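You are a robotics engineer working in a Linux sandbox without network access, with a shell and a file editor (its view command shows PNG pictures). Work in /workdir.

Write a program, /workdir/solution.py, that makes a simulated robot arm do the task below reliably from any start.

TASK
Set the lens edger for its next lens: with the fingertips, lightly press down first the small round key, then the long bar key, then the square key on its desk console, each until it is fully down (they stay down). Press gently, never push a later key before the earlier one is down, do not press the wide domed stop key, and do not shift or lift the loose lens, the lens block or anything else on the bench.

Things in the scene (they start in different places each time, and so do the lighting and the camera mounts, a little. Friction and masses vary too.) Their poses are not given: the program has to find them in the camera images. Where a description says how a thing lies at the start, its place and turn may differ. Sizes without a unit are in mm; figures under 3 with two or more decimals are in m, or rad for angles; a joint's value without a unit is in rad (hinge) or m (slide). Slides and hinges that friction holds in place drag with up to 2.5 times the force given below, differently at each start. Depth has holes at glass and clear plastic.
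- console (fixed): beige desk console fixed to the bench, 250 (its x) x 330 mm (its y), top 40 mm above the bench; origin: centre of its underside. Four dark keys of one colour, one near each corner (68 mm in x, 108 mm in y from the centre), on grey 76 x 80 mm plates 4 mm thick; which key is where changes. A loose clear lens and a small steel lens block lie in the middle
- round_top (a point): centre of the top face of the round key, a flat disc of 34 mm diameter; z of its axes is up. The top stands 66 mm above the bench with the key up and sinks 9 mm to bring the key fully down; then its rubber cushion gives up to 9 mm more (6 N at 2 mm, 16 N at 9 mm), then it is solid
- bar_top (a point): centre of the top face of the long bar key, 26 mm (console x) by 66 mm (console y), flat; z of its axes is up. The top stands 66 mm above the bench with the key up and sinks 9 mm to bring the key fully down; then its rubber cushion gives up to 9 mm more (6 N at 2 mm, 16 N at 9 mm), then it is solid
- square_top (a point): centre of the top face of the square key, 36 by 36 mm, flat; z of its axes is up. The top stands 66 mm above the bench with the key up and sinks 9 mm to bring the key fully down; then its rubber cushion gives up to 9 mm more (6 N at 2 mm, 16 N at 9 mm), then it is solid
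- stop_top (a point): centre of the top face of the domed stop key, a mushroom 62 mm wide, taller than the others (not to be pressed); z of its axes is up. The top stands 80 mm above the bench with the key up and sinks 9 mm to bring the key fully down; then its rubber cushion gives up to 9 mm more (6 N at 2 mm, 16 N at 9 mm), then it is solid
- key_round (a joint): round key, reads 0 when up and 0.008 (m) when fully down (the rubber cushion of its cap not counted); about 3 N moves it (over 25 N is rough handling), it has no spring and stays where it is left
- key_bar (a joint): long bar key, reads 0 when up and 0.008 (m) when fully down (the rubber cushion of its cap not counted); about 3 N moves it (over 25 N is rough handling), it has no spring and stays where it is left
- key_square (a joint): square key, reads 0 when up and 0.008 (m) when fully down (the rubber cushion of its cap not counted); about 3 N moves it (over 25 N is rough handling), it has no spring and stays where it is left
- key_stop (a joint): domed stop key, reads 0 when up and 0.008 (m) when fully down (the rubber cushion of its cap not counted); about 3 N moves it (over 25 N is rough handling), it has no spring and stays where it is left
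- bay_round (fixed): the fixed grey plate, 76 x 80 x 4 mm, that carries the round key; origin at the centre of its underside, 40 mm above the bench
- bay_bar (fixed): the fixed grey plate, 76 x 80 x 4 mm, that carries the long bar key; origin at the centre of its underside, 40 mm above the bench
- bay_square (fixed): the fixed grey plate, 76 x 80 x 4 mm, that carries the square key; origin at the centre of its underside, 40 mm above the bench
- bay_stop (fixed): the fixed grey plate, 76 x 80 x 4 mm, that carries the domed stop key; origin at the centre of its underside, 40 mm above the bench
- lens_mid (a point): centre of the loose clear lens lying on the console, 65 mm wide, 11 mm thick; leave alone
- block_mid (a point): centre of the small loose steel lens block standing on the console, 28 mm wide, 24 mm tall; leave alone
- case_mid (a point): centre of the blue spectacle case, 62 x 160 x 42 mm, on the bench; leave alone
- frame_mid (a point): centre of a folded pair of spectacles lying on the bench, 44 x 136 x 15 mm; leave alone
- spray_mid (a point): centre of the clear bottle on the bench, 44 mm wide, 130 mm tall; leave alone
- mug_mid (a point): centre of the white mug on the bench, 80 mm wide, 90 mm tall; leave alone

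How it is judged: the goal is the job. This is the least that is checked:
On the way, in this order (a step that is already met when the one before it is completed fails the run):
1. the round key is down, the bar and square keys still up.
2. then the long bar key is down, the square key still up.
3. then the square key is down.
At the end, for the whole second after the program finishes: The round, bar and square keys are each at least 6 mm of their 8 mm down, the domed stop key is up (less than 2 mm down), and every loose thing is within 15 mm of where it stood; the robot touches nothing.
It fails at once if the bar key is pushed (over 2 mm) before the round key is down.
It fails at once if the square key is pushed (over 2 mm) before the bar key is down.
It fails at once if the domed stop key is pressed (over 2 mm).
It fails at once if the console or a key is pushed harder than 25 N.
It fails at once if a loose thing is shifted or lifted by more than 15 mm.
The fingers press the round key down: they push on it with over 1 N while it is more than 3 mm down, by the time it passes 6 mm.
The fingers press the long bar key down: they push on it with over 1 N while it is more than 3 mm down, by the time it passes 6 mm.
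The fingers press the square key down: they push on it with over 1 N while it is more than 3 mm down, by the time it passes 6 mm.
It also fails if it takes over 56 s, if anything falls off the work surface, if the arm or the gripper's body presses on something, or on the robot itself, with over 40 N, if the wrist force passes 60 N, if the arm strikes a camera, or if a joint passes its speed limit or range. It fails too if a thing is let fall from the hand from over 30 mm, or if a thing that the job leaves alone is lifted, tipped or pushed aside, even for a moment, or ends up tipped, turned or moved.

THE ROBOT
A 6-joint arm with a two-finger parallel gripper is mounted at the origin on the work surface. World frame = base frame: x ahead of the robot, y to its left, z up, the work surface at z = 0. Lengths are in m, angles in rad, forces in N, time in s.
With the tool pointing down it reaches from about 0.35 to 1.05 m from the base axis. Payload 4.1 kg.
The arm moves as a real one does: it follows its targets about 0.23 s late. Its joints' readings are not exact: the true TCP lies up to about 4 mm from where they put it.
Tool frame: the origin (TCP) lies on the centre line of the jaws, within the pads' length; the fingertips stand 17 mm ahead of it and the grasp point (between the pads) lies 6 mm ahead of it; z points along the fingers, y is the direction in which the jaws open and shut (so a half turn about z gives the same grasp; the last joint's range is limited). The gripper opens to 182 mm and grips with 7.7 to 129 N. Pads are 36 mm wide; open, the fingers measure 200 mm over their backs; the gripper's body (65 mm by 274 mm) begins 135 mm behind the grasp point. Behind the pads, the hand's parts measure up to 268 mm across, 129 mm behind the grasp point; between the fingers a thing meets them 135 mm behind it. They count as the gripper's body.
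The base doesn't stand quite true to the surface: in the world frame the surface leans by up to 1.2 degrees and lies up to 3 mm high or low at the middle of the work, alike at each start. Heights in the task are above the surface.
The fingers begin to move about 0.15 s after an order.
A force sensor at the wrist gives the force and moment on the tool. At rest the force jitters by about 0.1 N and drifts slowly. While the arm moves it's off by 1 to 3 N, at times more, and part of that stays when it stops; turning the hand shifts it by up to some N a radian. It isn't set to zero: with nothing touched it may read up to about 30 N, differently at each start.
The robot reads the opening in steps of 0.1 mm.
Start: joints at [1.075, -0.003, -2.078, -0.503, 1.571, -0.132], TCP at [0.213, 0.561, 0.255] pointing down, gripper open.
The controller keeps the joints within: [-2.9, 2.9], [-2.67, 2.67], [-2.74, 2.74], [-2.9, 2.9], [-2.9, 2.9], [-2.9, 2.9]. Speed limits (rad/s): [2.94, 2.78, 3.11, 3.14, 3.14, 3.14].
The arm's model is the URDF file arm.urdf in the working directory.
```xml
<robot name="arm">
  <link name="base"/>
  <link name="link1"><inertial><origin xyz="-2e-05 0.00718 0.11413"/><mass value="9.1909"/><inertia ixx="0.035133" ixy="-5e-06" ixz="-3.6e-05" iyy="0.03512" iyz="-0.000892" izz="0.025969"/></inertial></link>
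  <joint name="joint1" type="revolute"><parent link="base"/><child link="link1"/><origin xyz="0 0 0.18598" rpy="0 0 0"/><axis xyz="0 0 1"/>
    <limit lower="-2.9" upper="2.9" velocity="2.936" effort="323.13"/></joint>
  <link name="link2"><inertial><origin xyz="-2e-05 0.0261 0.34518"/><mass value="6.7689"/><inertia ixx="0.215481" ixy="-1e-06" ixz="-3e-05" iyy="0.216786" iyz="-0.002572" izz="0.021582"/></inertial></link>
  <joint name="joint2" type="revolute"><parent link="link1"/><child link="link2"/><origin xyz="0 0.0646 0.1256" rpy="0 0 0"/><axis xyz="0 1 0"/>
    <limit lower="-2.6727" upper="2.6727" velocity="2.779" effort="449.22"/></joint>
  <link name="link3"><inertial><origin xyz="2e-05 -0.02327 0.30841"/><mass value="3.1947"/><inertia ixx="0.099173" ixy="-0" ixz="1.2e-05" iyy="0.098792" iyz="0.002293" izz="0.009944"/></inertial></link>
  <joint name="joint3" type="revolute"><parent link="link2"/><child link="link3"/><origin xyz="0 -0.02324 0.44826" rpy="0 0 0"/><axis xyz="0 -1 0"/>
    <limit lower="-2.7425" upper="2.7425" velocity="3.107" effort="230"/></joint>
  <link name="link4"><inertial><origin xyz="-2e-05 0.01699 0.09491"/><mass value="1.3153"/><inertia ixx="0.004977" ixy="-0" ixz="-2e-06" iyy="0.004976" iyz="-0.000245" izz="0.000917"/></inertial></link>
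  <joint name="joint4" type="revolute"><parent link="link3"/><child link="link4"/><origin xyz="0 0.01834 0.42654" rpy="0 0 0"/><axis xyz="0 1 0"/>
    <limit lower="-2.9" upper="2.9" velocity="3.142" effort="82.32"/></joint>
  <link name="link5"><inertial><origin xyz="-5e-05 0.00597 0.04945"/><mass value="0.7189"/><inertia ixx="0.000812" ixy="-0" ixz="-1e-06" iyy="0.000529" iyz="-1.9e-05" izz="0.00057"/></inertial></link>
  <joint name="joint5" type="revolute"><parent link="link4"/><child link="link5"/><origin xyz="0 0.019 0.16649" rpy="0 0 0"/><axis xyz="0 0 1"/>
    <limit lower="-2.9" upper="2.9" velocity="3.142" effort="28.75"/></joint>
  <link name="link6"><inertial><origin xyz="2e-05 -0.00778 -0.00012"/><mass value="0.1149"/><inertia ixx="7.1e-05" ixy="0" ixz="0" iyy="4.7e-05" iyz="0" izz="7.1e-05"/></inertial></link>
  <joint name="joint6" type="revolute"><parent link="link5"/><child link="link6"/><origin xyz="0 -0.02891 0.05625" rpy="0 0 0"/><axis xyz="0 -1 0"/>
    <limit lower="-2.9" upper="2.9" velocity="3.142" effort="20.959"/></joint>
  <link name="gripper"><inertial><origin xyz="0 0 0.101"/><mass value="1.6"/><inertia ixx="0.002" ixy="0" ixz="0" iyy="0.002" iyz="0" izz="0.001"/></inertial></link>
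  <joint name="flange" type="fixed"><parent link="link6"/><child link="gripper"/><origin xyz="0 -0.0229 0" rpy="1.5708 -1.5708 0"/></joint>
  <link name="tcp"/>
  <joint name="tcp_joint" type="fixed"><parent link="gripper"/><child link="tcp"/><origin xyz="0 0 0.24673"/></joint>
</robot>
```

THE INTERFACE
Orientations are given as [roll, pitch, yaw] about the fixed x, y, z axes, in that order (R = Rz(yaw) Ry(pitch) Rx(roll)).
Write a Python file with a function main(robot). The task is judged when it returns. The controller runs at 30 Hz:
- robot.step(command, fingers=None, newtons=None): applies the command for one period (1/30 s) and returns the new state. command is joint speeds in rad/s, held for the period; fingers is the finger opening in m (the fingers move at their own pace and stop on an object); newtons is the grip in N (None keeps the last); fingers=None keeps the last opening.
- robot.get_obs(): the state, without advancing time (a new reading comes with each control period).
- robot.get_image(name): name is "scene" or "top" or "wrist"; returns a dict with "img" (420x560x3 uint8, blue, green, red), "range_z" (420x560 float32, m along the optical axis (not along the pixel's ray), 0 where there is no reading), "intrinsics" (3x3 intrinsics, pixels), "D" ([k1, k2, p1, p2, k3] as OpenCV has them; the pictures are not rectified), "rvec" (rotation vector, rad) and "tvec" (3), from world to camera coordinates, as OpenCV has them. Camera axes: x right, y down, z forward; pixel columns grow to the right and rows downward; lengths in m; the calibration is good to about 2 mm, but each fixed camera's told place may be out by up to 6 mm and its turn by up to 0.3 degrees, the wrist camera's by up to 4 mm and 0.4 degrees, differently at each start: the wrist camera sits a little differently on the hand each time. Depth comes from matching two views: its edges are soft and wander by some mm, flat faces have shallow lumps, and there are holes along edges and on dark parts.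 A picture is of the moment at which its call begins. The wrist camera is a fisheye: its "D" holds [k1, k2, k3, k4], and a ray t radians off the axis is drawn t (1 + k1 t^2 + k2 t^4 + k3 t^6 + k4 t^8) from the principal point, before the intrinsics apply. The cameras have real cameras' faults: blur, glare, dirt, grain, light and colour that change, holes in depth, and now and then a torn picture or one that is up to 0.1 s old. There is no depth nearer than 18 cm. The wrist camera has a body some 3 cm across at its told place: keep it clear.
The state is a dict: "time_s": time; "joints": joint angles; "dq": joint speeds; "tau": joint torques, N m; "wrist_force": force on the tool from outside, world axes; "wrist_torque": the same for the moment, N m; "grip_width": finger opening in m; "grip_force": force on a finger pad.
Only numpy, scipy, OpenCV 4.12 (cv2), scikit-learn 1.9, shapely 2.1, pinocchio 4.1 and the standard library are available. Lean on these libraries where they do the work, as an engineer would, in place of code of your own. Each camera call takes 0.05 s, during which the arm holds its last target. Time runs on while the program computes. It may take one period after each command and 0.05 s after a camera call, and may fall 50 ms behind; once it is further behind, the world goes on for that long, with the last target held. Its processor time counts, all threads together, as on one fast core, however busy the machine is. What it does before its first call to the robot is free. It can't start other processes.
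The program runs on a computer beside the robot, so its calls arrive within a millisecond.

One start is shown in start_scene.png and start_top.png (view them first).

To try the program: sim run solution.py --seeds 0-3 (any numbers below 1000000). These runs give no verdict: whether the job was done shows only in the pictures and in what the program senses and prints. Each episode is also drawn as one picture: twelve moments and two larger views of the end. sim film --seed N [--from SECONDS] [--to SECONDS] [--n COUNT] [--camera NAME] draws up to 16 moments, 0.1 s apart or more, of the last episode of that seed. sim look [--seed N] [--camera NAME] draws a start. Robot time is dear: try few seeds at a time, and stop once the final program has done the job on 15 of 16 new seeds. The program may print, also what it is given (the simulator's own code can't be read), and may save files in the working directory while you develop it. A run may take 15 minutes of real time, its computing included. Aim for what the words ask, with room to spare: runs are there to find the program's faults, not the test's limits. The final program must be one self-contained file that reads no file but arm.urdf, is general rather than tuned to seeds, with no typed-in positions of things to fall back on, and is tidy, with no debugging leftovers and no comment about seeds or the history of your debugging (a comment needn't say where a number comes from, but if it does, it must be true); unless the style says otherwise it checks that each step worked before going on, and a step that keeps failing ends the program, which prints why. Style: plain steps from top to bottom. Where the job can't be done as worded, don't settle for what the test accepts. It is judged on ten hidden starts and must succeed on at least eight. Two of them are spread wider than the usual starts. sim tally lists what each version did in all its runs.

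View /workdir/start_scene.png

View /workdir/start_top.png

```bash
cd /workdir; ls -la; sim --help; sim run --help; sim look --help; nproc
```

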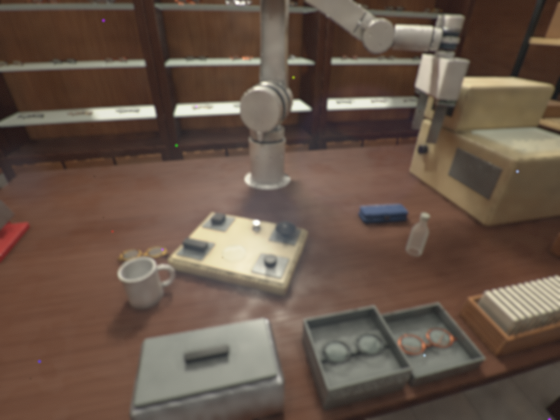

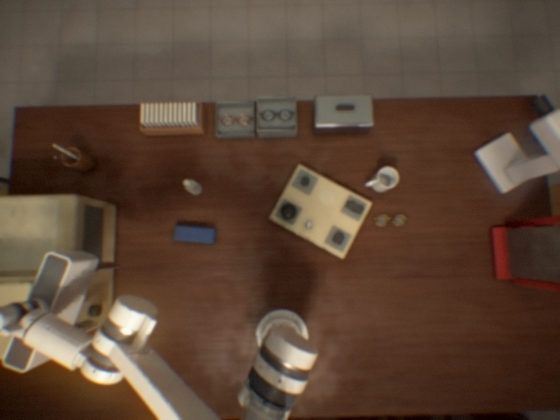

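```text
total 544
drwxr-xr-x  3 agent agent   4096 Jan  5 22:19 .
drwxr-xr-x 23 root  root    4096 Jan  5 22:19 ..
-rw-r--r--  1 agent agent   3058 Jan  1  1970 arm.urdf
drwxr-xr-x  2 agent agent   4096 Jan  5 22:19 pics
-rw-r--r--  1 agent agent 256995 Jan  1  1970 start_scene.png
-rw-r--r--  1 agent agent 280187 Jan  1  1970 start_top.png
usage: sim [-h] {run,look,film,tally} ...

positional arguments:
  {run,look,film,tally}

options:
  -h, --help            show this help message and exit
usage: sim run [-h] [--seeds SEEDS] [--film] program

positional arguments:
  program

options:
  -h, --help     show this help message and exit
  --seeds SEEDS
  --film
usage: sim look [-h] [--seed SEED] [--camera CAMERA]

options:
  -h, --help       show this help message and exit
  --seed SEED
  --camera CAMERA
4
```

```bash
cd /workdir; mkdir -p d; cat > cap0.py <<'E'
import numpy as np, pickle, time
def main(robot):
    o=robot.get_obs(); print(o)
    out={'obs':o}
    for n in ['scene','top','wrist']:
        out[n]=[robot.get_image(n) for _ in range(3)]
        i=out[n][0]; print(n,i['intrinsics'],i['D'],i['rvec'],i['tvec'])
    pickle.dump(out,open('d/start_%d.pkl'%int(abs(o['wrist_force'][0])*1e4),'wb'))
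E
sim run cap0.py --seeds 0-2; ls d pics; sim tally
```

```bash
cd /workdir; for s in 3 4 5 6 7 8; do sim look --seed $s --camera top; done; sim look --seed 0 --camera wrist; ls pics
```

```text
seed 0: ran (1.75 s)
  peaks (forces smoothed over 0.04 s; joint_speed as a share of its limit): {'wrist_N': 0.03, 'joint_speed': 0.0}
  printed:
    {'time_s': 0.0, 'joints': array([ 1.07550288, -0.0029546 , -2.07835164, -0.50316163,  1.57080388,
           -0.13150336]), 'dq': array([ 0.00124724, -0.00097847, -0.00313457, -0.00148761, -0.00220242,
           -0.00035839]), 'tau': array([-1.90408792e-01, -4.00093398e+01,  3.71448195e+01, -6.45922919e+00,
           -1.97902163e-02,  4.26766125e-03]), 'wrist_force': array([  6.99083232,  13.55397022, -22.71040055]), 'wrist_torque': array([ 0.33754891, -0.41796173, -0.14408494]), 'grip_force': 0.0, 'grip_width': 0.182133}
    scene [[291.75   0.   282.  ]
     [  0.   291.75 217.  ]
     [  0.     0.     1.  ]] [-0.0317  0.      0.      0.      0.    ] [ 1.81966734  1.37583451 -0.70427226] [-0.10140134 -0.20940072  1.25389662]
    top [[305.66666667   0.         282.90666667]
     [  0.         305.66666667 213.        ]
     [  0.           0.           1.        ]] [0. 0. 0. 0. 0.] [ 2.15164384 -2.16753649  0.12936809] [-0.03930005  0.48406707  1.15655367]
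    wrist [[133.4375    0.      280.375  ]
     [  0.      133.175   207.44375]
     [  0.        0.        1.     ]] [ 0.1013 -0.0175  0.      0.    ] [-2.85933755  0.52495383  0.06181441] [0.01666671 0.55246451 0.62992304]
seed 1: ran (1.75 s)
  peaks (forces smoothed over 0.04 s; joint_speed as a share of its limit): {'wrist_N': 0.03, 'joint_speed': 0.0}
  printed:
    {'time_s': 0.0, 'joints': array([ 1.07550451, -0.0029531 , -2.07835392, -0.50316326,  1.57080434,
           -0.13149904]), 'dq': array([-0.00080597,  0.00046891, -0.00269666, -0.00037546,  0.00351103,
            0.00223229]), 'tau': array([-1.88173122e-01, -4.00228589e+01,  3.71499221e+01, -6.45769814e+00,
           -8.39774017e-03,  9.74444100e-03]), 'wrist_force': array([  2.05089791, -12.83755492,  -5.85392181]), 'wrist_torque': array([-0.13102375,  0.05706986, -0.15052941]), 'grip_force': 0.0, 'grip_width': 0.182133}
    scene [[291.75   0.   282.  ]
     [  0.   291.75 217.  ]
     [  0.     0.     1.  ]] [-0.0317  0.      0.      0.      0.    ] [ 1.80860552  1.31512751 -0.70223705] [-0.12810262 -0.19496187  1.24353946]
    top [[305.66666667   0.         282.90666667]
     [  0.         305.66666667 213.        ]
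     [  0.           0.           1.        ]] [0. 0. 0. 0. 0.] [ 2.13058643 -2.17455113  0.13400543] [-0.01824663  0.48030338  1.17544128]
    wrist [[133.4375    0.      280.375  ]
     [  0.      133.175   207.44375]
     [  0.        0.        1.     ]] [ 0.1013 -0.0175  0.      0.    ] [-2.85933755  0.52495383  0.06181441] [0.01666356 0.55246378 0.62992457]
seed 2: ran (1.75 s)
  peaks (forces smoothed over 0.04 s; joint_speed as a share of its limit): {'wrist_N': 0.03, 'joint_speed': 0.0}
  printed:
    {'time_s': 0.0, 'joints': array([ 1.07550671, -0.00295304, -2.07835287, -0.50316179,  1.57080257,
           -0.13149773]), 'dq': array([-0.00117623, -0.00138486,  0.00172688,  0.00081938,  0.00207236,
           -0.0025416 ]), 'tau': array([-1.90371756e-01, -4.00319466e+01,  3.71444166e+01, -6.45943472e+00,
           -1.88547412e-02, -7.28251893e-03]), 'wrist_force': array([ -0.52163516,  -4.96083916, -19.46713975]), 'wrist_torque': array([ 0.1696312 ,  0.26617387, -0.07035897]), 'grip_force': 0.0, 'grip_width': 0.182133}
    scene [[291.75   0.   282.  ]
     [  0.   291.75 217.  ]
     [  0.     0.     1.  ]] [-0.0317  0.      0.      0.      0.    ] [ 1.81931151  1.37821989 -0.74000943] [-0.08315961 -0.2196538   1.26352643]
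    top [[305.66666667   0.         282.90666667]
     [  0.         305.66666667 213.        ]
     [  0.           0.           1.        ]] [0. 0. 0. 0. 0.] [ 2.18547646 -2.15042324  0.15994404] [-0.04963316  0.48573284  1.18070186]
    wrist [[133.4375    0.      280.375  ]
     [  0.      133.175   207.44375]
     [  0.        0.        1.     ]] [ 0.1013 -0.0175  0.      0.    ] [-2.85933755  0.52495383  0.06181441] [0.01666295 0.55246342 0.62992496]
3 run
d:
start_20508.pkl
start_5216.pkl
start_69908.pkl

pics:
version 1, cap0.py: 3 runs, on seeds 0-2; peak wrist force 0 N, highest fall 0 mm, largest shift of a thing to be left alone 0 mm
The program as it stands hasn't run.
```

```text
picture: /workdir/pics/look_1.png
picture: /workdir/pics/look_2.png
picture: /workdir/pics/look_3.png
picture: /workdir/pics/look_4.png
picture: /workdir/pics/look_5.png
picture: /workdir/pics/look_6.png
picture: /workdir/pics/look_7.png
look_1.png
look_2.png
look_3.png
look_4.png
look_5.png
look_6.png
look_7.png
```

```bash
cd /workdir; cat > v0.py <<'E'
import cv2,numpy as np,pickle,glob
ims=[cv2.resize(cv2.imread(f'pics/look_{i}.png'),(560,420)) for i in range(1,7)]
cv2.imwrite('d/looks.png',np.vstack([np.hstack(ims[:3]),np.hstack(ims[3:])]))
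d=pickle.load(open('d/start_69908.pkl','rb'))
rows=[]
for n in ['scene','top','wrist']:
    i=d[n][0]; K=i['intrinsics'];D=np.array(i['D'])
    uv=np.stack(np.meshgrid(np.arange(560.),np.arange(420.)),-1).reshape(-1,1,2)
    xy=(cv2.fisheye.undistortPoints(uv,K,D) if n=='wrist' else cv2.undistortPoints(uv,K,D)).reshape(420,560,2)
    z=i['range_z'];P=np.dstack([xy*z[...,None],z]);R=cv2.Rodrigues(i['rvec'])[0];W=(P-i['tvec'])@R
    print(n,-R.T@i['tvec'],R)
    c=cv2.applyColorMap(np.clip((W[...,2]+.02)/.14*255,0,255).astype('uint8'),cv2.COLORMAP_TURBO);c[z==0]=0
    rows.append(np.vstack([i['img'],c]))
cv2.imwrite('d/v.png',np.hstack(rows))
import pinocchio as pin
m=pin.buildModelFromUrdf('arm.urdf');dd=m.createData();pin.framesForwardKinematics(m,dd,d['obs']['joints']);T=dd.oMf[m.getFrameId('tcp')];print(T)
print(T.rotation.T@(-R.T@i['tvec']-T.translation),T.rotation.T@R.T)
E
python3 v0.py
```

View /workdir/d/looks.png

View /workdir/d/v.png

```text
scene [ 1.12674152 -0.22070601  0.55509462] [[ 0.27542247  0.9613056   0.00583204]
 [ 0.5573925  -0.15474915 -0.81569988]
 [-0.78323436  0.22791281 -0.57844592]]
top [ 0.34213341 -0.04244187  1.20607845] [[-7.32751052e-03 -9.99973015e-01 -5.25407311e-04]
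 [-9.92811549e-01  7.33780176e-03 -1.19462906e-01]
 [ 1.19463537e-01 -3.53735251e-04 -9.92838526e-01]]
wrist [0.22750928 0.64657145 0.48216463] [[ 9.34810245e-01 -3.55147098e-01  5.87483185e-04]
 [-3.45296701e-01 -9.08492862e-01  2.35395218e-01]
 [-8.30662040e-02 -2.20252717e-01 -9.71899556e-01]]
  R =
    0.355822     0.934554 -0.000694063
    0.934553    -0.355822  -0.00126125
 -0.00142567 -0.000199858    -0.999999
  p =  0.21325 0.560346 0.254764

[ 0.08533129 -0.01740043 -0.22751939] [[ 7.21302592e-04 -9.72234178e-01 -2.34008938e-01]
 [ 9.99999429e-01  5.16789185e-04  9.35272278e-04]
 [-7.88370386e-04 -2.34009479e-01  9.72233996e-01]]
```

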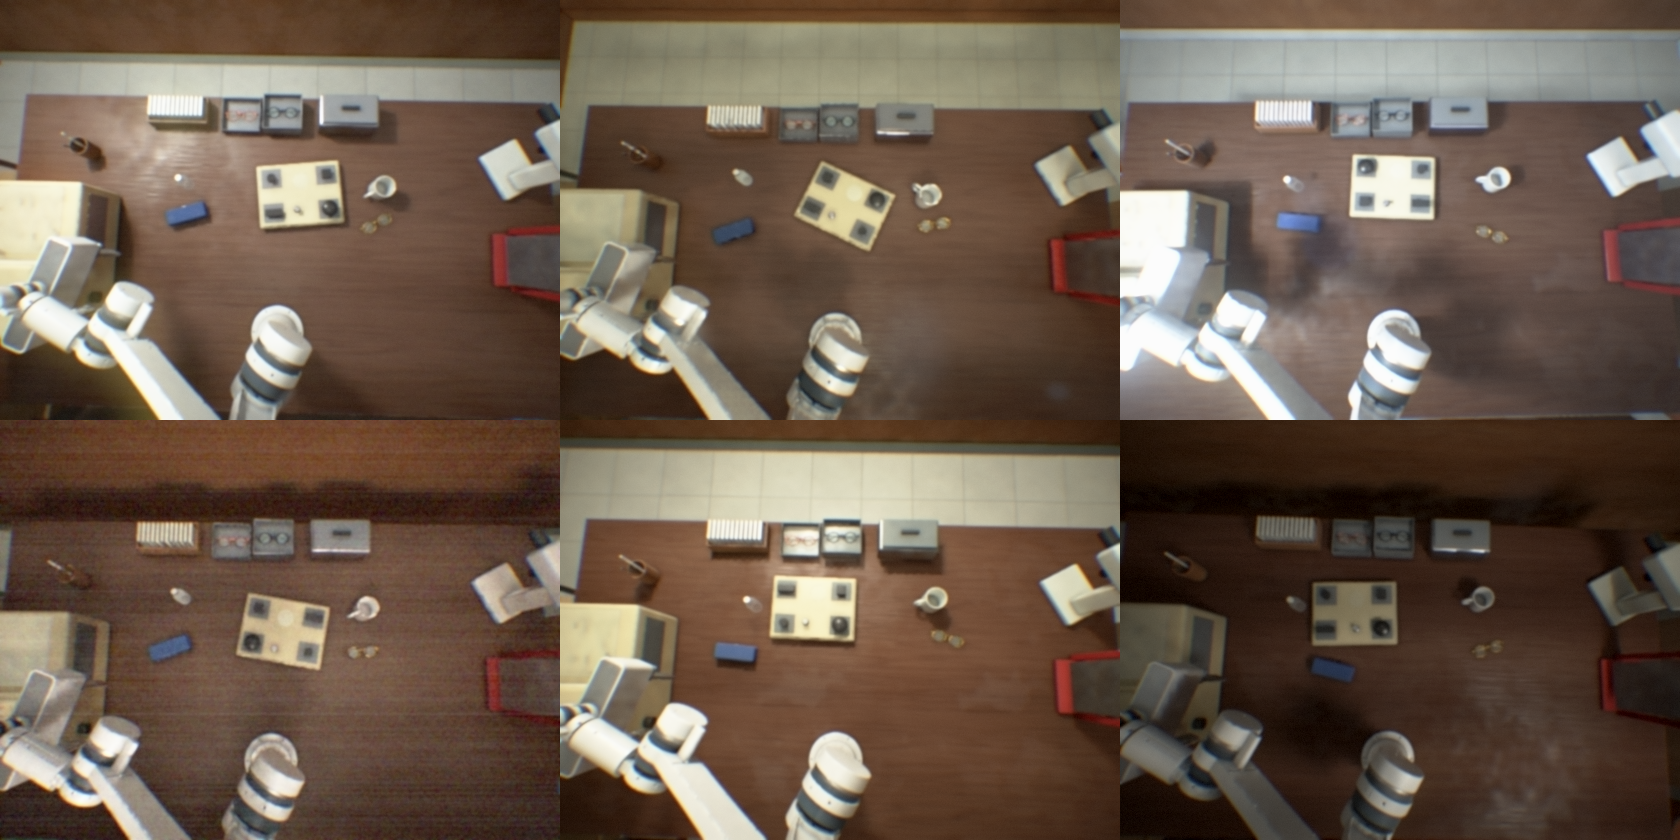

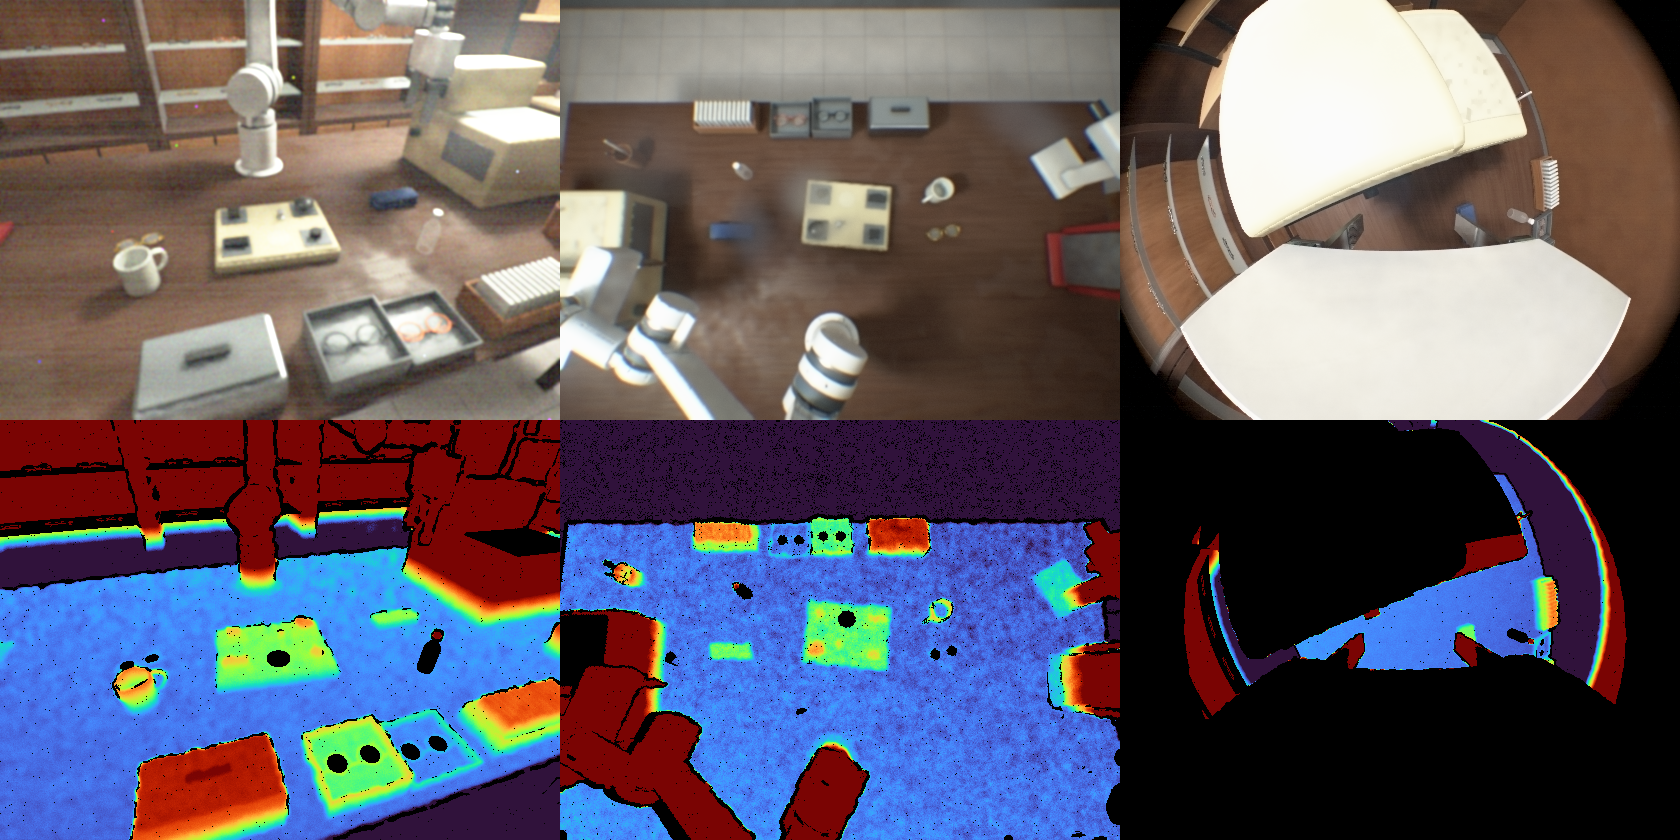

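```bash
cd /workdir; cat > v1.py <<'E'
import cv2,numpy as np,pickle,glob
out=[]
for f in sorted(glob.glob('d/start_*.pkl'))[:2]:
  d=pickle.load(open(f,'rb'))
  H=np.full((160,200),-1.)
  for n in ['scene','top','wrist']:
    i=d[n][0]; K=i['intrinsics'];D=np.array(i['D'])
    uv=np.stack(np.meshgrid(np.arange(560.),np.arange(420.)),-1).reshape(-1,1,2)
    xy=(cv2.fisheye.undistortPoints(uv,K,D) if n=='wrist' else cv2.undistortPoints(uv,K,D)).reshape(420,560,2)
    z=i['range_z'];P=np.dstack([xy*z[...,None],z]);R=cv2.Rodrigues(i['rvec'])[0];W=((P-i['tvec'])@R)[z>0]
    r=((1.2-W[:,0])/.01).astype(int);c=((1.1-W[:,1])/.01).astype(int);ok=(r>=0)&(r<160)&(c>=0)&(c<200)&(W[:,2]<.45)
    np.maximum.at(H,(r[ok],c[ok]),W[ok,2])
  c=cv2.applyColorMap(np.clip(H/.45*255,0,255).astype('uint8'),cv2.COLORMAP_TURBO);c[H<-.1]=0
  c=cv2.resize(c,None,fx=4,fy=4,interpolation=0)
  for x,y in [(0,0),(.213,.56),(.5,0)]: cv2.circle(c,(int((1.1-y)*400),int((1.2-x)*400)),4,(255,255,255),-1)
  out.append(c)
  np.set_printoptions(linewidth=200)
  print(np.round(1.1-np.arange(30,66,2)*.01,2))
  for r in range(66,120,3):print(round(1.2-r*.01,2),(H[r,30:66:2]*100).astype(int))
cv2.imwrite('d/v.png',np.hstack(out))
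E
python3 v1.py
```

View /workdir/d/v.png

```text
[0.8  0.78 0.76 0.74 0.72 0.7  0.68 0.66 0.64 0.62 0.6  0.58 0.56 0.54 0.52 0.5  0.48 0.46]
0.54 [23 24 23 23 23 24 23 23  0  0  0  0  0  0  0  0  0  0]
0.51 [-100 -100 -100 -100   24   25   25   24    0    0    0    0    0    0    0    4    0    0]
0.48 [-100 -100 -100 -100 -100   25   25   24    0    0    0    0    1    3    3    4    4    3]
0.45 [-100 -100 -100 -100 -100   25   25   25    0    0    0    0    1    3    4    4    4    4]
0.42 [-100 -100 -100 -100 -100   25   25   25    0    0    0    1    0    2    2    2    0    0]
0.39 [-100 -100 -100 -100 -100   25   25   25    0    0    0    0    0    1    0    0    0    0]
0.36 [-100 -100 -100 -100 -100   26   28   26   17    0    0    0    0    0    0    0    0    3]
0.33 [-100 -100 -100 -100 -100   25   24   26   14    0    0    0   41   36   38   44    0    0]
0.3 [-100 -100 -100 -100 -100   24   24   28    3    7    0    0   33   37   37   44    0    0]
0.27 [40 40 40 40 40 41 40 40 40 34 30  0 22 37 44 44  0  0]
0.24 [-100 -100 -100   40   41   41   44   43   33   28    0    0    0   44   44    0    0    0]
0.21 [-100   40 -100   40 -100 -100 -100   24   21    0    0    0   37   44    0    0    0    0]
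0.18 [-100   40 -100 -100 -100 -100 -100   21   18   19    0   35   39   44    0    0    0    0]
0.15 [  40 -100 -100 -100 -100 -100 -100   23   34    6    0   37   39    0    0    2    0    0]
0.12 [-100 -100 -100 -100 -100 -100 -100   34   35   33   33   31   43    0    0    0    0    0]
0.09 [-100 -100 -100 -100 -100 -100   25   26    0    5   43   44    0    0    0    0    0   12]
0.06 [-100 -100 -100 -100 -100 -100   16    0    0    0    8    0    5    0    0    1    0    0]
0.03 [-100 -100 -100 -100 -100    5 -100    0    0    0    0    0    0    0    2    0    0    0]
[0.8  0.78 0.76 0.74 0.72 0.7  0.68 0.66 0.64 0.62 0.6  0.58 0.56 0.54 0.52 0.5  0.48 0.46]
0.54 [24 24 24 24 24 24 24 24  1  1  0  0  1  1  0  0  0  0]
0.51 [-100 -100 -100 -100 -100   25   25   25    2    1    0    0    0    1    0    0    0    0]
0.48 [-100 -100 -100 -100 -100   25   25   25   16    1    0    1    1    1    1    1    0    0]
0.45 [-100 -100 -100 -100 -100   26   25   25   19    1    1    0    1    1    1    0    1    0]
0.42 [-100 -100 -100 -100 -100   25   25   25   12    0    1    1    2    0    1    1    3    4]
0.39 [-100 -100 -100 -100 -100   25   25   25    1    1    0    1    1    1    0    1    2   13]
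0.36 [-100 -100 -100 -100 -100   26   26   25   22   20    1    1    2   44    0    1    2    3]
0.33 [-100 -100 -100 -100 -100   25   25   28    1    1    0    0   36    1   38   44    1    1]
0.3 [  25   25 -100 -100 -100   25   25   24    2    4    1    0   35   37   37   44    1    1]
0.27 [40 40 41 41 41 41 41 41 43 35  0 33 22 36 44  1  1  0]
0.24 [-100 -100   41   41 -100 -100   40   43   44   31    0   29   32   38   44    1    0    0]
0.21 [-100   41 -100   41   41   41 -100   25   19    2    1    1    0   44    0    0    1   18]
0.18 [-100 -100   41   41   41 -100 -100   19   23   23    0    0    1   43    2    1    1    1]
0.15 [-100 -100   41 -100 -100 -100 -100   18   32    1    0    0   44    0    0    0    2    4]
0.12 [-100 -100 -100 -100 -100 -100 -100   27   35   34   26   42    0    0    0    0    0    1]
0.09 [-100 -100 -100 -100 -100 -100 -100   28   23    0   43   43    0    0    0    0   14   11]
0.06 [-100 -100 -100 -100 -100 -100   23    0    7    0    0    0    0    1    0    0    3    1]
0.03 [-100 -100 -100 -100   24 -100    0    0    0    0    0    1    1    1    0    2    1    1]
```

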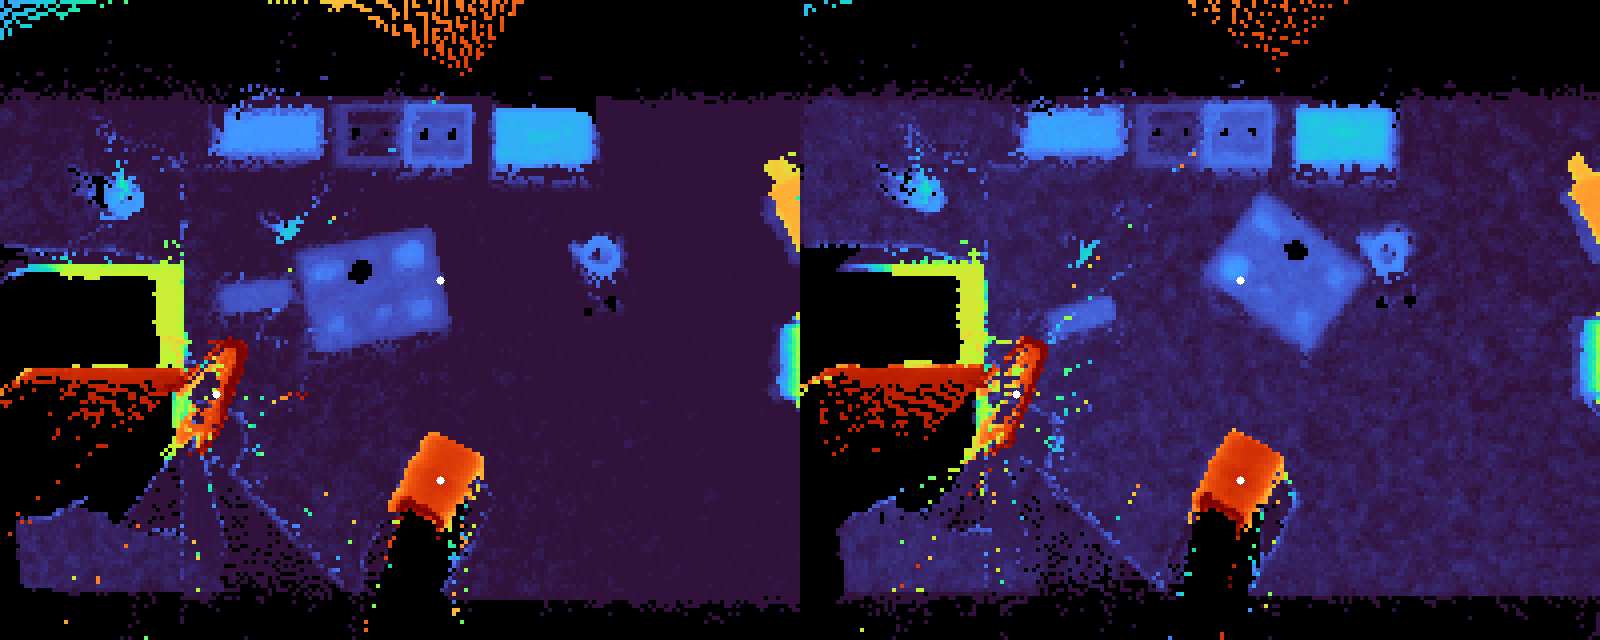

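```bash
cd /workdir; cat > base.py <<'E'
import cv2
import numpy as np
import pinocchio as pin
from scipy.optimize import least_squares
from scipy.spatial.transform import Rotation

DT = 1 / 30
CONSOLE_SIZE = np.array([0.250, 0.330])
CONSOLE_TOP = 0.040
BAYS = np.array([[0.068, 0.108], [0.068, -0.108], [-0.068, -0.108], [-0.068, 0.108]])
FINGERTIP = 0.017

class StepFailed(Exception):
    pass

def rot2(a):
    return np.array([[np.cos(a), -np.sin(a)], [np.sin(a), np.cos(a)]])

class Arm:
    def __init__(self, robot):
        self.robot = robot
        self.model = pin.buildModelFromUrdf("arm.urdf")
        self.data = self.model.createData()
        self.frame = self.model.getFrameId("tcp")
        self.state = robot.get_obs()
        self.target = np.array(self.state["joints"])

    def pose(self, joints):
        pin.framesForwardKinematics(self.model, self.data, np.asarray(joints))
        return self.data.oMf[self.frame].copy()

    def step_to(self, pose):
        q = self.target.copy()
        for _ in range(3):
            error = pin.log6(self.pose(q).actInv(pose)).vector
            jac = pin.computeFrameJacobian(self.model, self.data, q, self.frame)
            q += np.linalg.solve(jac.T @ jac + 1e-6 * np.eye(6), jac.T @ error)
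        speed = (q - self.target) / DT
        speed /= max(1.0, np.abs(speed).max() / 1.5)
        self.target += speed * DT
        self.state = self.robot.step(speed)

    def hold(self, seconds, **grip):
        f=[]
        for _ in range(round(seconds / DT)):
            self.state = self.robot.step(np.zeros(6), **grip)
            f.append(self.state['wrist_force'])
        return np.mean(f,0)

    def move(self, position, yaw, speed=0.25):
        start = self.pose(self.target)
        turn = pin.log3(start.rotation.T @ pin.rpy.rpyToMatrix(np.pi, 0.0, yaw))
        shift = np.asarray(position) - start.translation
        seconds = 0.4 + max(np.linalg.norm(shift) / speed, np.linalg.norm(turn) / 0.7)
        for t in np.linspace(0, 1, round(seconds / DT) + 1)[1:]:
            s = t**3 * (10 - 15 * t + 6 * t**2)
            self.step_to(pin.SE3(start.rotation @ pin.exp3(s * turn), start.translation + s * shift))
        self.hold(0.5)

def point_cloud(view, fisheye=False):
    rows, cols = np.nonzero(view["range_z"] > 0)
    pixels = np.column_stack([cols, rows]).astype(float)[:, None]
    lens = cv2.fisheye if fisheye else cv2
    rays = lens.undistortPoints(pixels, view["intrinsics"], np.asarray(view["D"]))[:, 0]
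    points = np.column_stack([rays, np.ones(len(rays))]) * view["range_z"][rows, cols, None]
    return (points - view["tvec"]) @ cv2.Rodrigues(view["rvec"])[0]

def fit_bench(points):
    near = points[np.abs(points[:, 2]) < 0.025][::10]
    basis = np.column_stack([near[:, :2], np.ones(len(near))])
    return least_squares(lambda p: basis @ p - near[:, 2], np.zeros(3), loss="cauchy", f_scale=0.003).x

def find_console(views):
    cell, corner, shape = 0.005, np.array([0.1, -0.8]), (200, 320)
    votes, count = np.zeros(shape, np.float32), np.zeros(shape, np.float32)
    planes=[]
    for view in views:
        points = point_cloud(view)
        index = np.rint((points[:, :2] - corner) / cell).astype(int)
        keep = np.all((index >= 0) & (index < shape), axis=1)
        points, index = points[keep], tuple(index[keep].T)
        plane = fit_bench(points); planes.append(plane)
        height = points[:, 2] - points[:, :2] @ plane[:2] - plane[2]
        np.add.at(votes, index, np.where((height > 0.025) & (height < 0.075), 1, -1))
        np.add.at(count, index, 1)
    raised = cv2.blur(votes, (3, 3)) / np.maximum(cv2.blur(count, (3, 3)), 0.1)
    grid = np.moveaxis(np.mgrid[-50:51, -50:51], 0, -1) * cell
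    best = (-1, None, None)
    for yaw in np.radians(np.arange(-90, 90, 2)):
        outside = (np.abs(grid @ rot2(yaw)) - CONSOLE_SIZE / 2).max(axis=-1)
        slab, rim = outside < 0, (outside > 0) & (outside < 0.025)
        score = cv2.filter2D(raised, -1, (slab / slab.sum() - rim / rim.sum()) / 2)
        peak = np.unravel_index(score.argmax(), shape)
        if score[peak] > best[0]:
            best = (score[peak], corner + cell * np.array(peak), yaw)
    return best+(np.mean(planes,0),)
E
cat base.py > cap1.py; cat >> cap1.py <<'E'
import pickle
def main(robot):
    arm=Arm(robot); tag=int(abs(arm.state['wrist_force'][0])*1e4)
    fixed=[robot.get_image(n) for n in ['top','scene']]
    sc,c,yaw,pl=find_console(fixed); print(tag,sc,c,yaw,pl,robot.get_obs()['time_s'])
    assert sc>.6
    arm.hold(.3,fingers=0.,newtons=30)
    p=arm.pose(arm.target); y0=pin.rpy.matrixToRpy(p.rotation)[2]
    d=c-p.translation[:2]
    arm.move(p.translation+np.r_[d/np.linalg.norm(d)*.12,0.0],y0)
    out={'fixed':fixed,'c':c,'yaw':yaw,'pl':pl,'w':[],'q':[]}
    for b in [np.zeros(2),*BAYS]:
        xy=c+rot2(yaw)@(b-[.085,.017]); g=np.r_[xy,xy@pl[:2]+pl[2]+.17]
        arm.move(g,yaw)
        print(arm.state['time_s'],(arm.pose(arm.state['joints']).translation-g)*1e3,arm.state['grip_width'],arm.state['wrist_force'])
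        out['w'].append([robot.get_image('wrist') for _ in range(3)]);out['q'].append(arm.state['joints'])
    pickle.dump(out,open('d/look_%d.pkl'%tag,'wb'))
E
python3 -c "
from base import *
import pickle,glob,time
for f in glob.glob('d/start*pkl'):
    d=pickle.load(open(f,'rb'))
    for v in (['top'],['scene'],['top','scene']):
        t=time.time();print(find_console([d[n][0] for n in v]),time.time()-t)
" && sim run cap1.py --seeds 5-8; ls pics d
```

```text
(np.float32(0.8838088), array([ 0.48, -0.06]), np.float64(-0.10471975511965978), array([-0.00654652,  0.0039685 ,  0.00221245])) 0.3333742618560791
(np.float32(0.757313), array([ 0.465, -0.055]), np.float64(-0.10471975511965978), array([-0.00987202,  0.00663309,  0.00887027])) 0.316758394241333
(np.float32(0.8652621), array([ 0.475, -0.06 ]), np.float64(-0.10471975511965978), array([-0.00820927,  0.0053008 ,  0.00554136])) 0.3622865676879883
(np.float32(0.88357824), array([0.475, 0.17 ]), np.float64(0.20943951023931956), array([-0.00733538,  0.00799924, -0.0021908 ])) 0.3019716739654541
(np.float32(0.7125801), array([0.47 , 0.165]), np.float64(0.20943951023931956), array([-0.00472332,  0.00606102, -0.00393803])) 0.308760404586792
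(np.float32(0.8472293), array([0.475, 0.17 ]), np.float64(0.20943951023931956), array([-0.00602935,  0.00703013, -0.00306441])) 0.36469101905822754
(np.float32(0.8750935), array([ 0.52 , -0.115]), np.float64(-0.6283185307179586), array([-0.00403489,  0.003276  ,  0.0062952 ])) 0.3058953285217285
(np.float32(0.7607349), array([ 0.51, -0.11]), np.float64(-0.6283185307179586), array([-0.00542852,  0.0081715 ,  0.00054833])) 0.31250476837158203
(np.float32(0.8606905), array([ 0.515, -0.11 ]), np.float64(-0.6283185307179586), array([-0.00473171,  0.00572375,  0.00342177])) 0.3439931869506836
seed 5: ran (13.61 s, 0.39 s of it while the program computed)
  peaks (forces smoothed over 0.04 s; joint_speed as a share of its limit): {'wrist_N': 1.9, 'joint_speed': 0.29}
  printed:
    31505 0.89629257 [0.58 0.  ] 0.0 [-0.00693576  0.00222042  0.00122053] 0.4917
    5.1917 [0.36016626 0.18100988 0.6994703 ] 0.000441 [  3.52686246 -15.90815985  -2.99216968]
    6.7417 [ 1.04914619 -0.54006939  1.46951387] 0.000441 [  3.57445816 -16.52127103  -3.09772018]
    8.6583 [0.3883687  0.46815277 0.61059817] 0.000441 [  3.61548835 -15.96806182  -3.16216687]
    10.2417 [ 1.12257937 -0.33239955  0.46439015] 0.000441 [  3.63751622 -16.17797712  -3.31370547]
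    12.1583 [-0.14626231 -0.60406626  0.10633515] 0.000441 [  3.60587295 -16.33498429  -3.03880119]
seed 6: ran (13.57 s, 0.38 s of it while the program computed)
  peaks (forces smoothed over 0.04 s; joint_speed as a share of its limit): {'wrist_N': 1.97, 'joint_speed': 0.34}
  printed:
    71237 0.85825735 [ 0.495 -0.045] -0.17453292519943295 [-0.00414562  0.00039739 -0.00275872] 0.4833
    5.15 [0.27972884 0.17504602 0.57479409] 0.000441 [-7.14631955 17.73061643  1.84260462]
    6.7 [ 0.3473901  -0.59090283  1.00788427] 0.000441 [-7.05852611 17.64260441  1.81070427]
    8.6167 [0.76065391 0.23819501 0.79683282] 0.000441 [-6.96409015 17.81179101  2.32271735]
    10.2 [ 0.94097145 -0.46166889  0.53706039] 0.000441 [-7.05607586 17.53336819  2.3736199 ]
    12.1167 [-0.22979764 -0.64144583  0.07605882] 0.000441 [-7.31441745 17.49336993  2.18220232]
seed 7: ran (13.24 s, 0.39 s of it while the program computed)
  peaks (forces smoothed over 0.04 s; joint_speed as a share of its limit): {'wrist_N': 1.89, 'joint_speed': 0.26}
  printed:
    37755 0.9088928 [0.58  0.105] 0.0 [-0.00519184  0.00284939  0.00172518] 0.4917
    4.825 [0.25214003 0.32585847 0.67408785] 0.000441 [  3.55045074 -12.71574391   1.46860093]
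    6.375 [ 0.68922854 -0.37665228  1.2682601 ] 0.000441 [  3.45429984 -12.82596438   1.47195745]
    8.2917 [0.50377284 0.50569035 0.61791029] 0.000441 [  3.79195707 -13.36105729   1.04118172]
    9.875 [ 1.17633679 -0.18585808  0.48089345] 0.000441 [  3.81882389 -13.06505818   1.49506678]
    11.7917 [ 0.00741307 -0.61816869  0.28615902] 0.000441 [  3.8512851  -13.07945109   1.17588725]
seed 8: ran (13.2 s, 0.38 s of it while the program computed)
  peaks (forces smoothed over 0.04 s; joint_speed as a share of its limit): {'wrist_N': 1.94, 'joint_speed': 0.24}
  printed:
    2508 0.90374196 [0.56  0.145] 0.0 [-0.00422529  0.00092122 -0.00258517] 0.4833
    4.7833 [-1.67692804  0.13346109 -1.09715086] 0.000441 [-0.50514276  1.59138981 10.90060515]
    6.3333 [ 0.73713263 -0.3162065   1.31033979] 0.000441 [-0.07726376  1.65210637 11.48106934]
    8.25 [0.48295863 0.53053945 0.56697151] 0.000441 [-0.38041188  1.23008237 11.30013832]
    9.8333 [ 1.17755027 -0.12715714  0.48104021] 0.000441 [-0.15311967  1.50506705 11.54378612]
    11.75 [ 0.07796126 -0.60199286  0.35326666] 0.000441 [-0.24689129  1.41558907 11.49771435]
seed 5 drawn, picture: /workdir/pics/film_7_5.png
seed 6 drawn, picture: /workdir/pics/film_7_6.png
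seed 7 drawn, picture: /workdir/pics/film_7_7.png
seed 8 drawn, picture: /workdir/pics/film_7_8.png
4 run
d:
look_2508.pkl
look_31505.pkl
look_37755.pkl
look_71237.pkl
looks.png
start_20508.pkl
start_5216.pkl
start_69908.pkl
v.png

pics:
film_7_5.png
film_7_6.png
film_7_7.png
film_7_8.png
look_1.png
look_2.png
look_3.png
look_4.png
look_5.png
look_6.png
look_7.png
```

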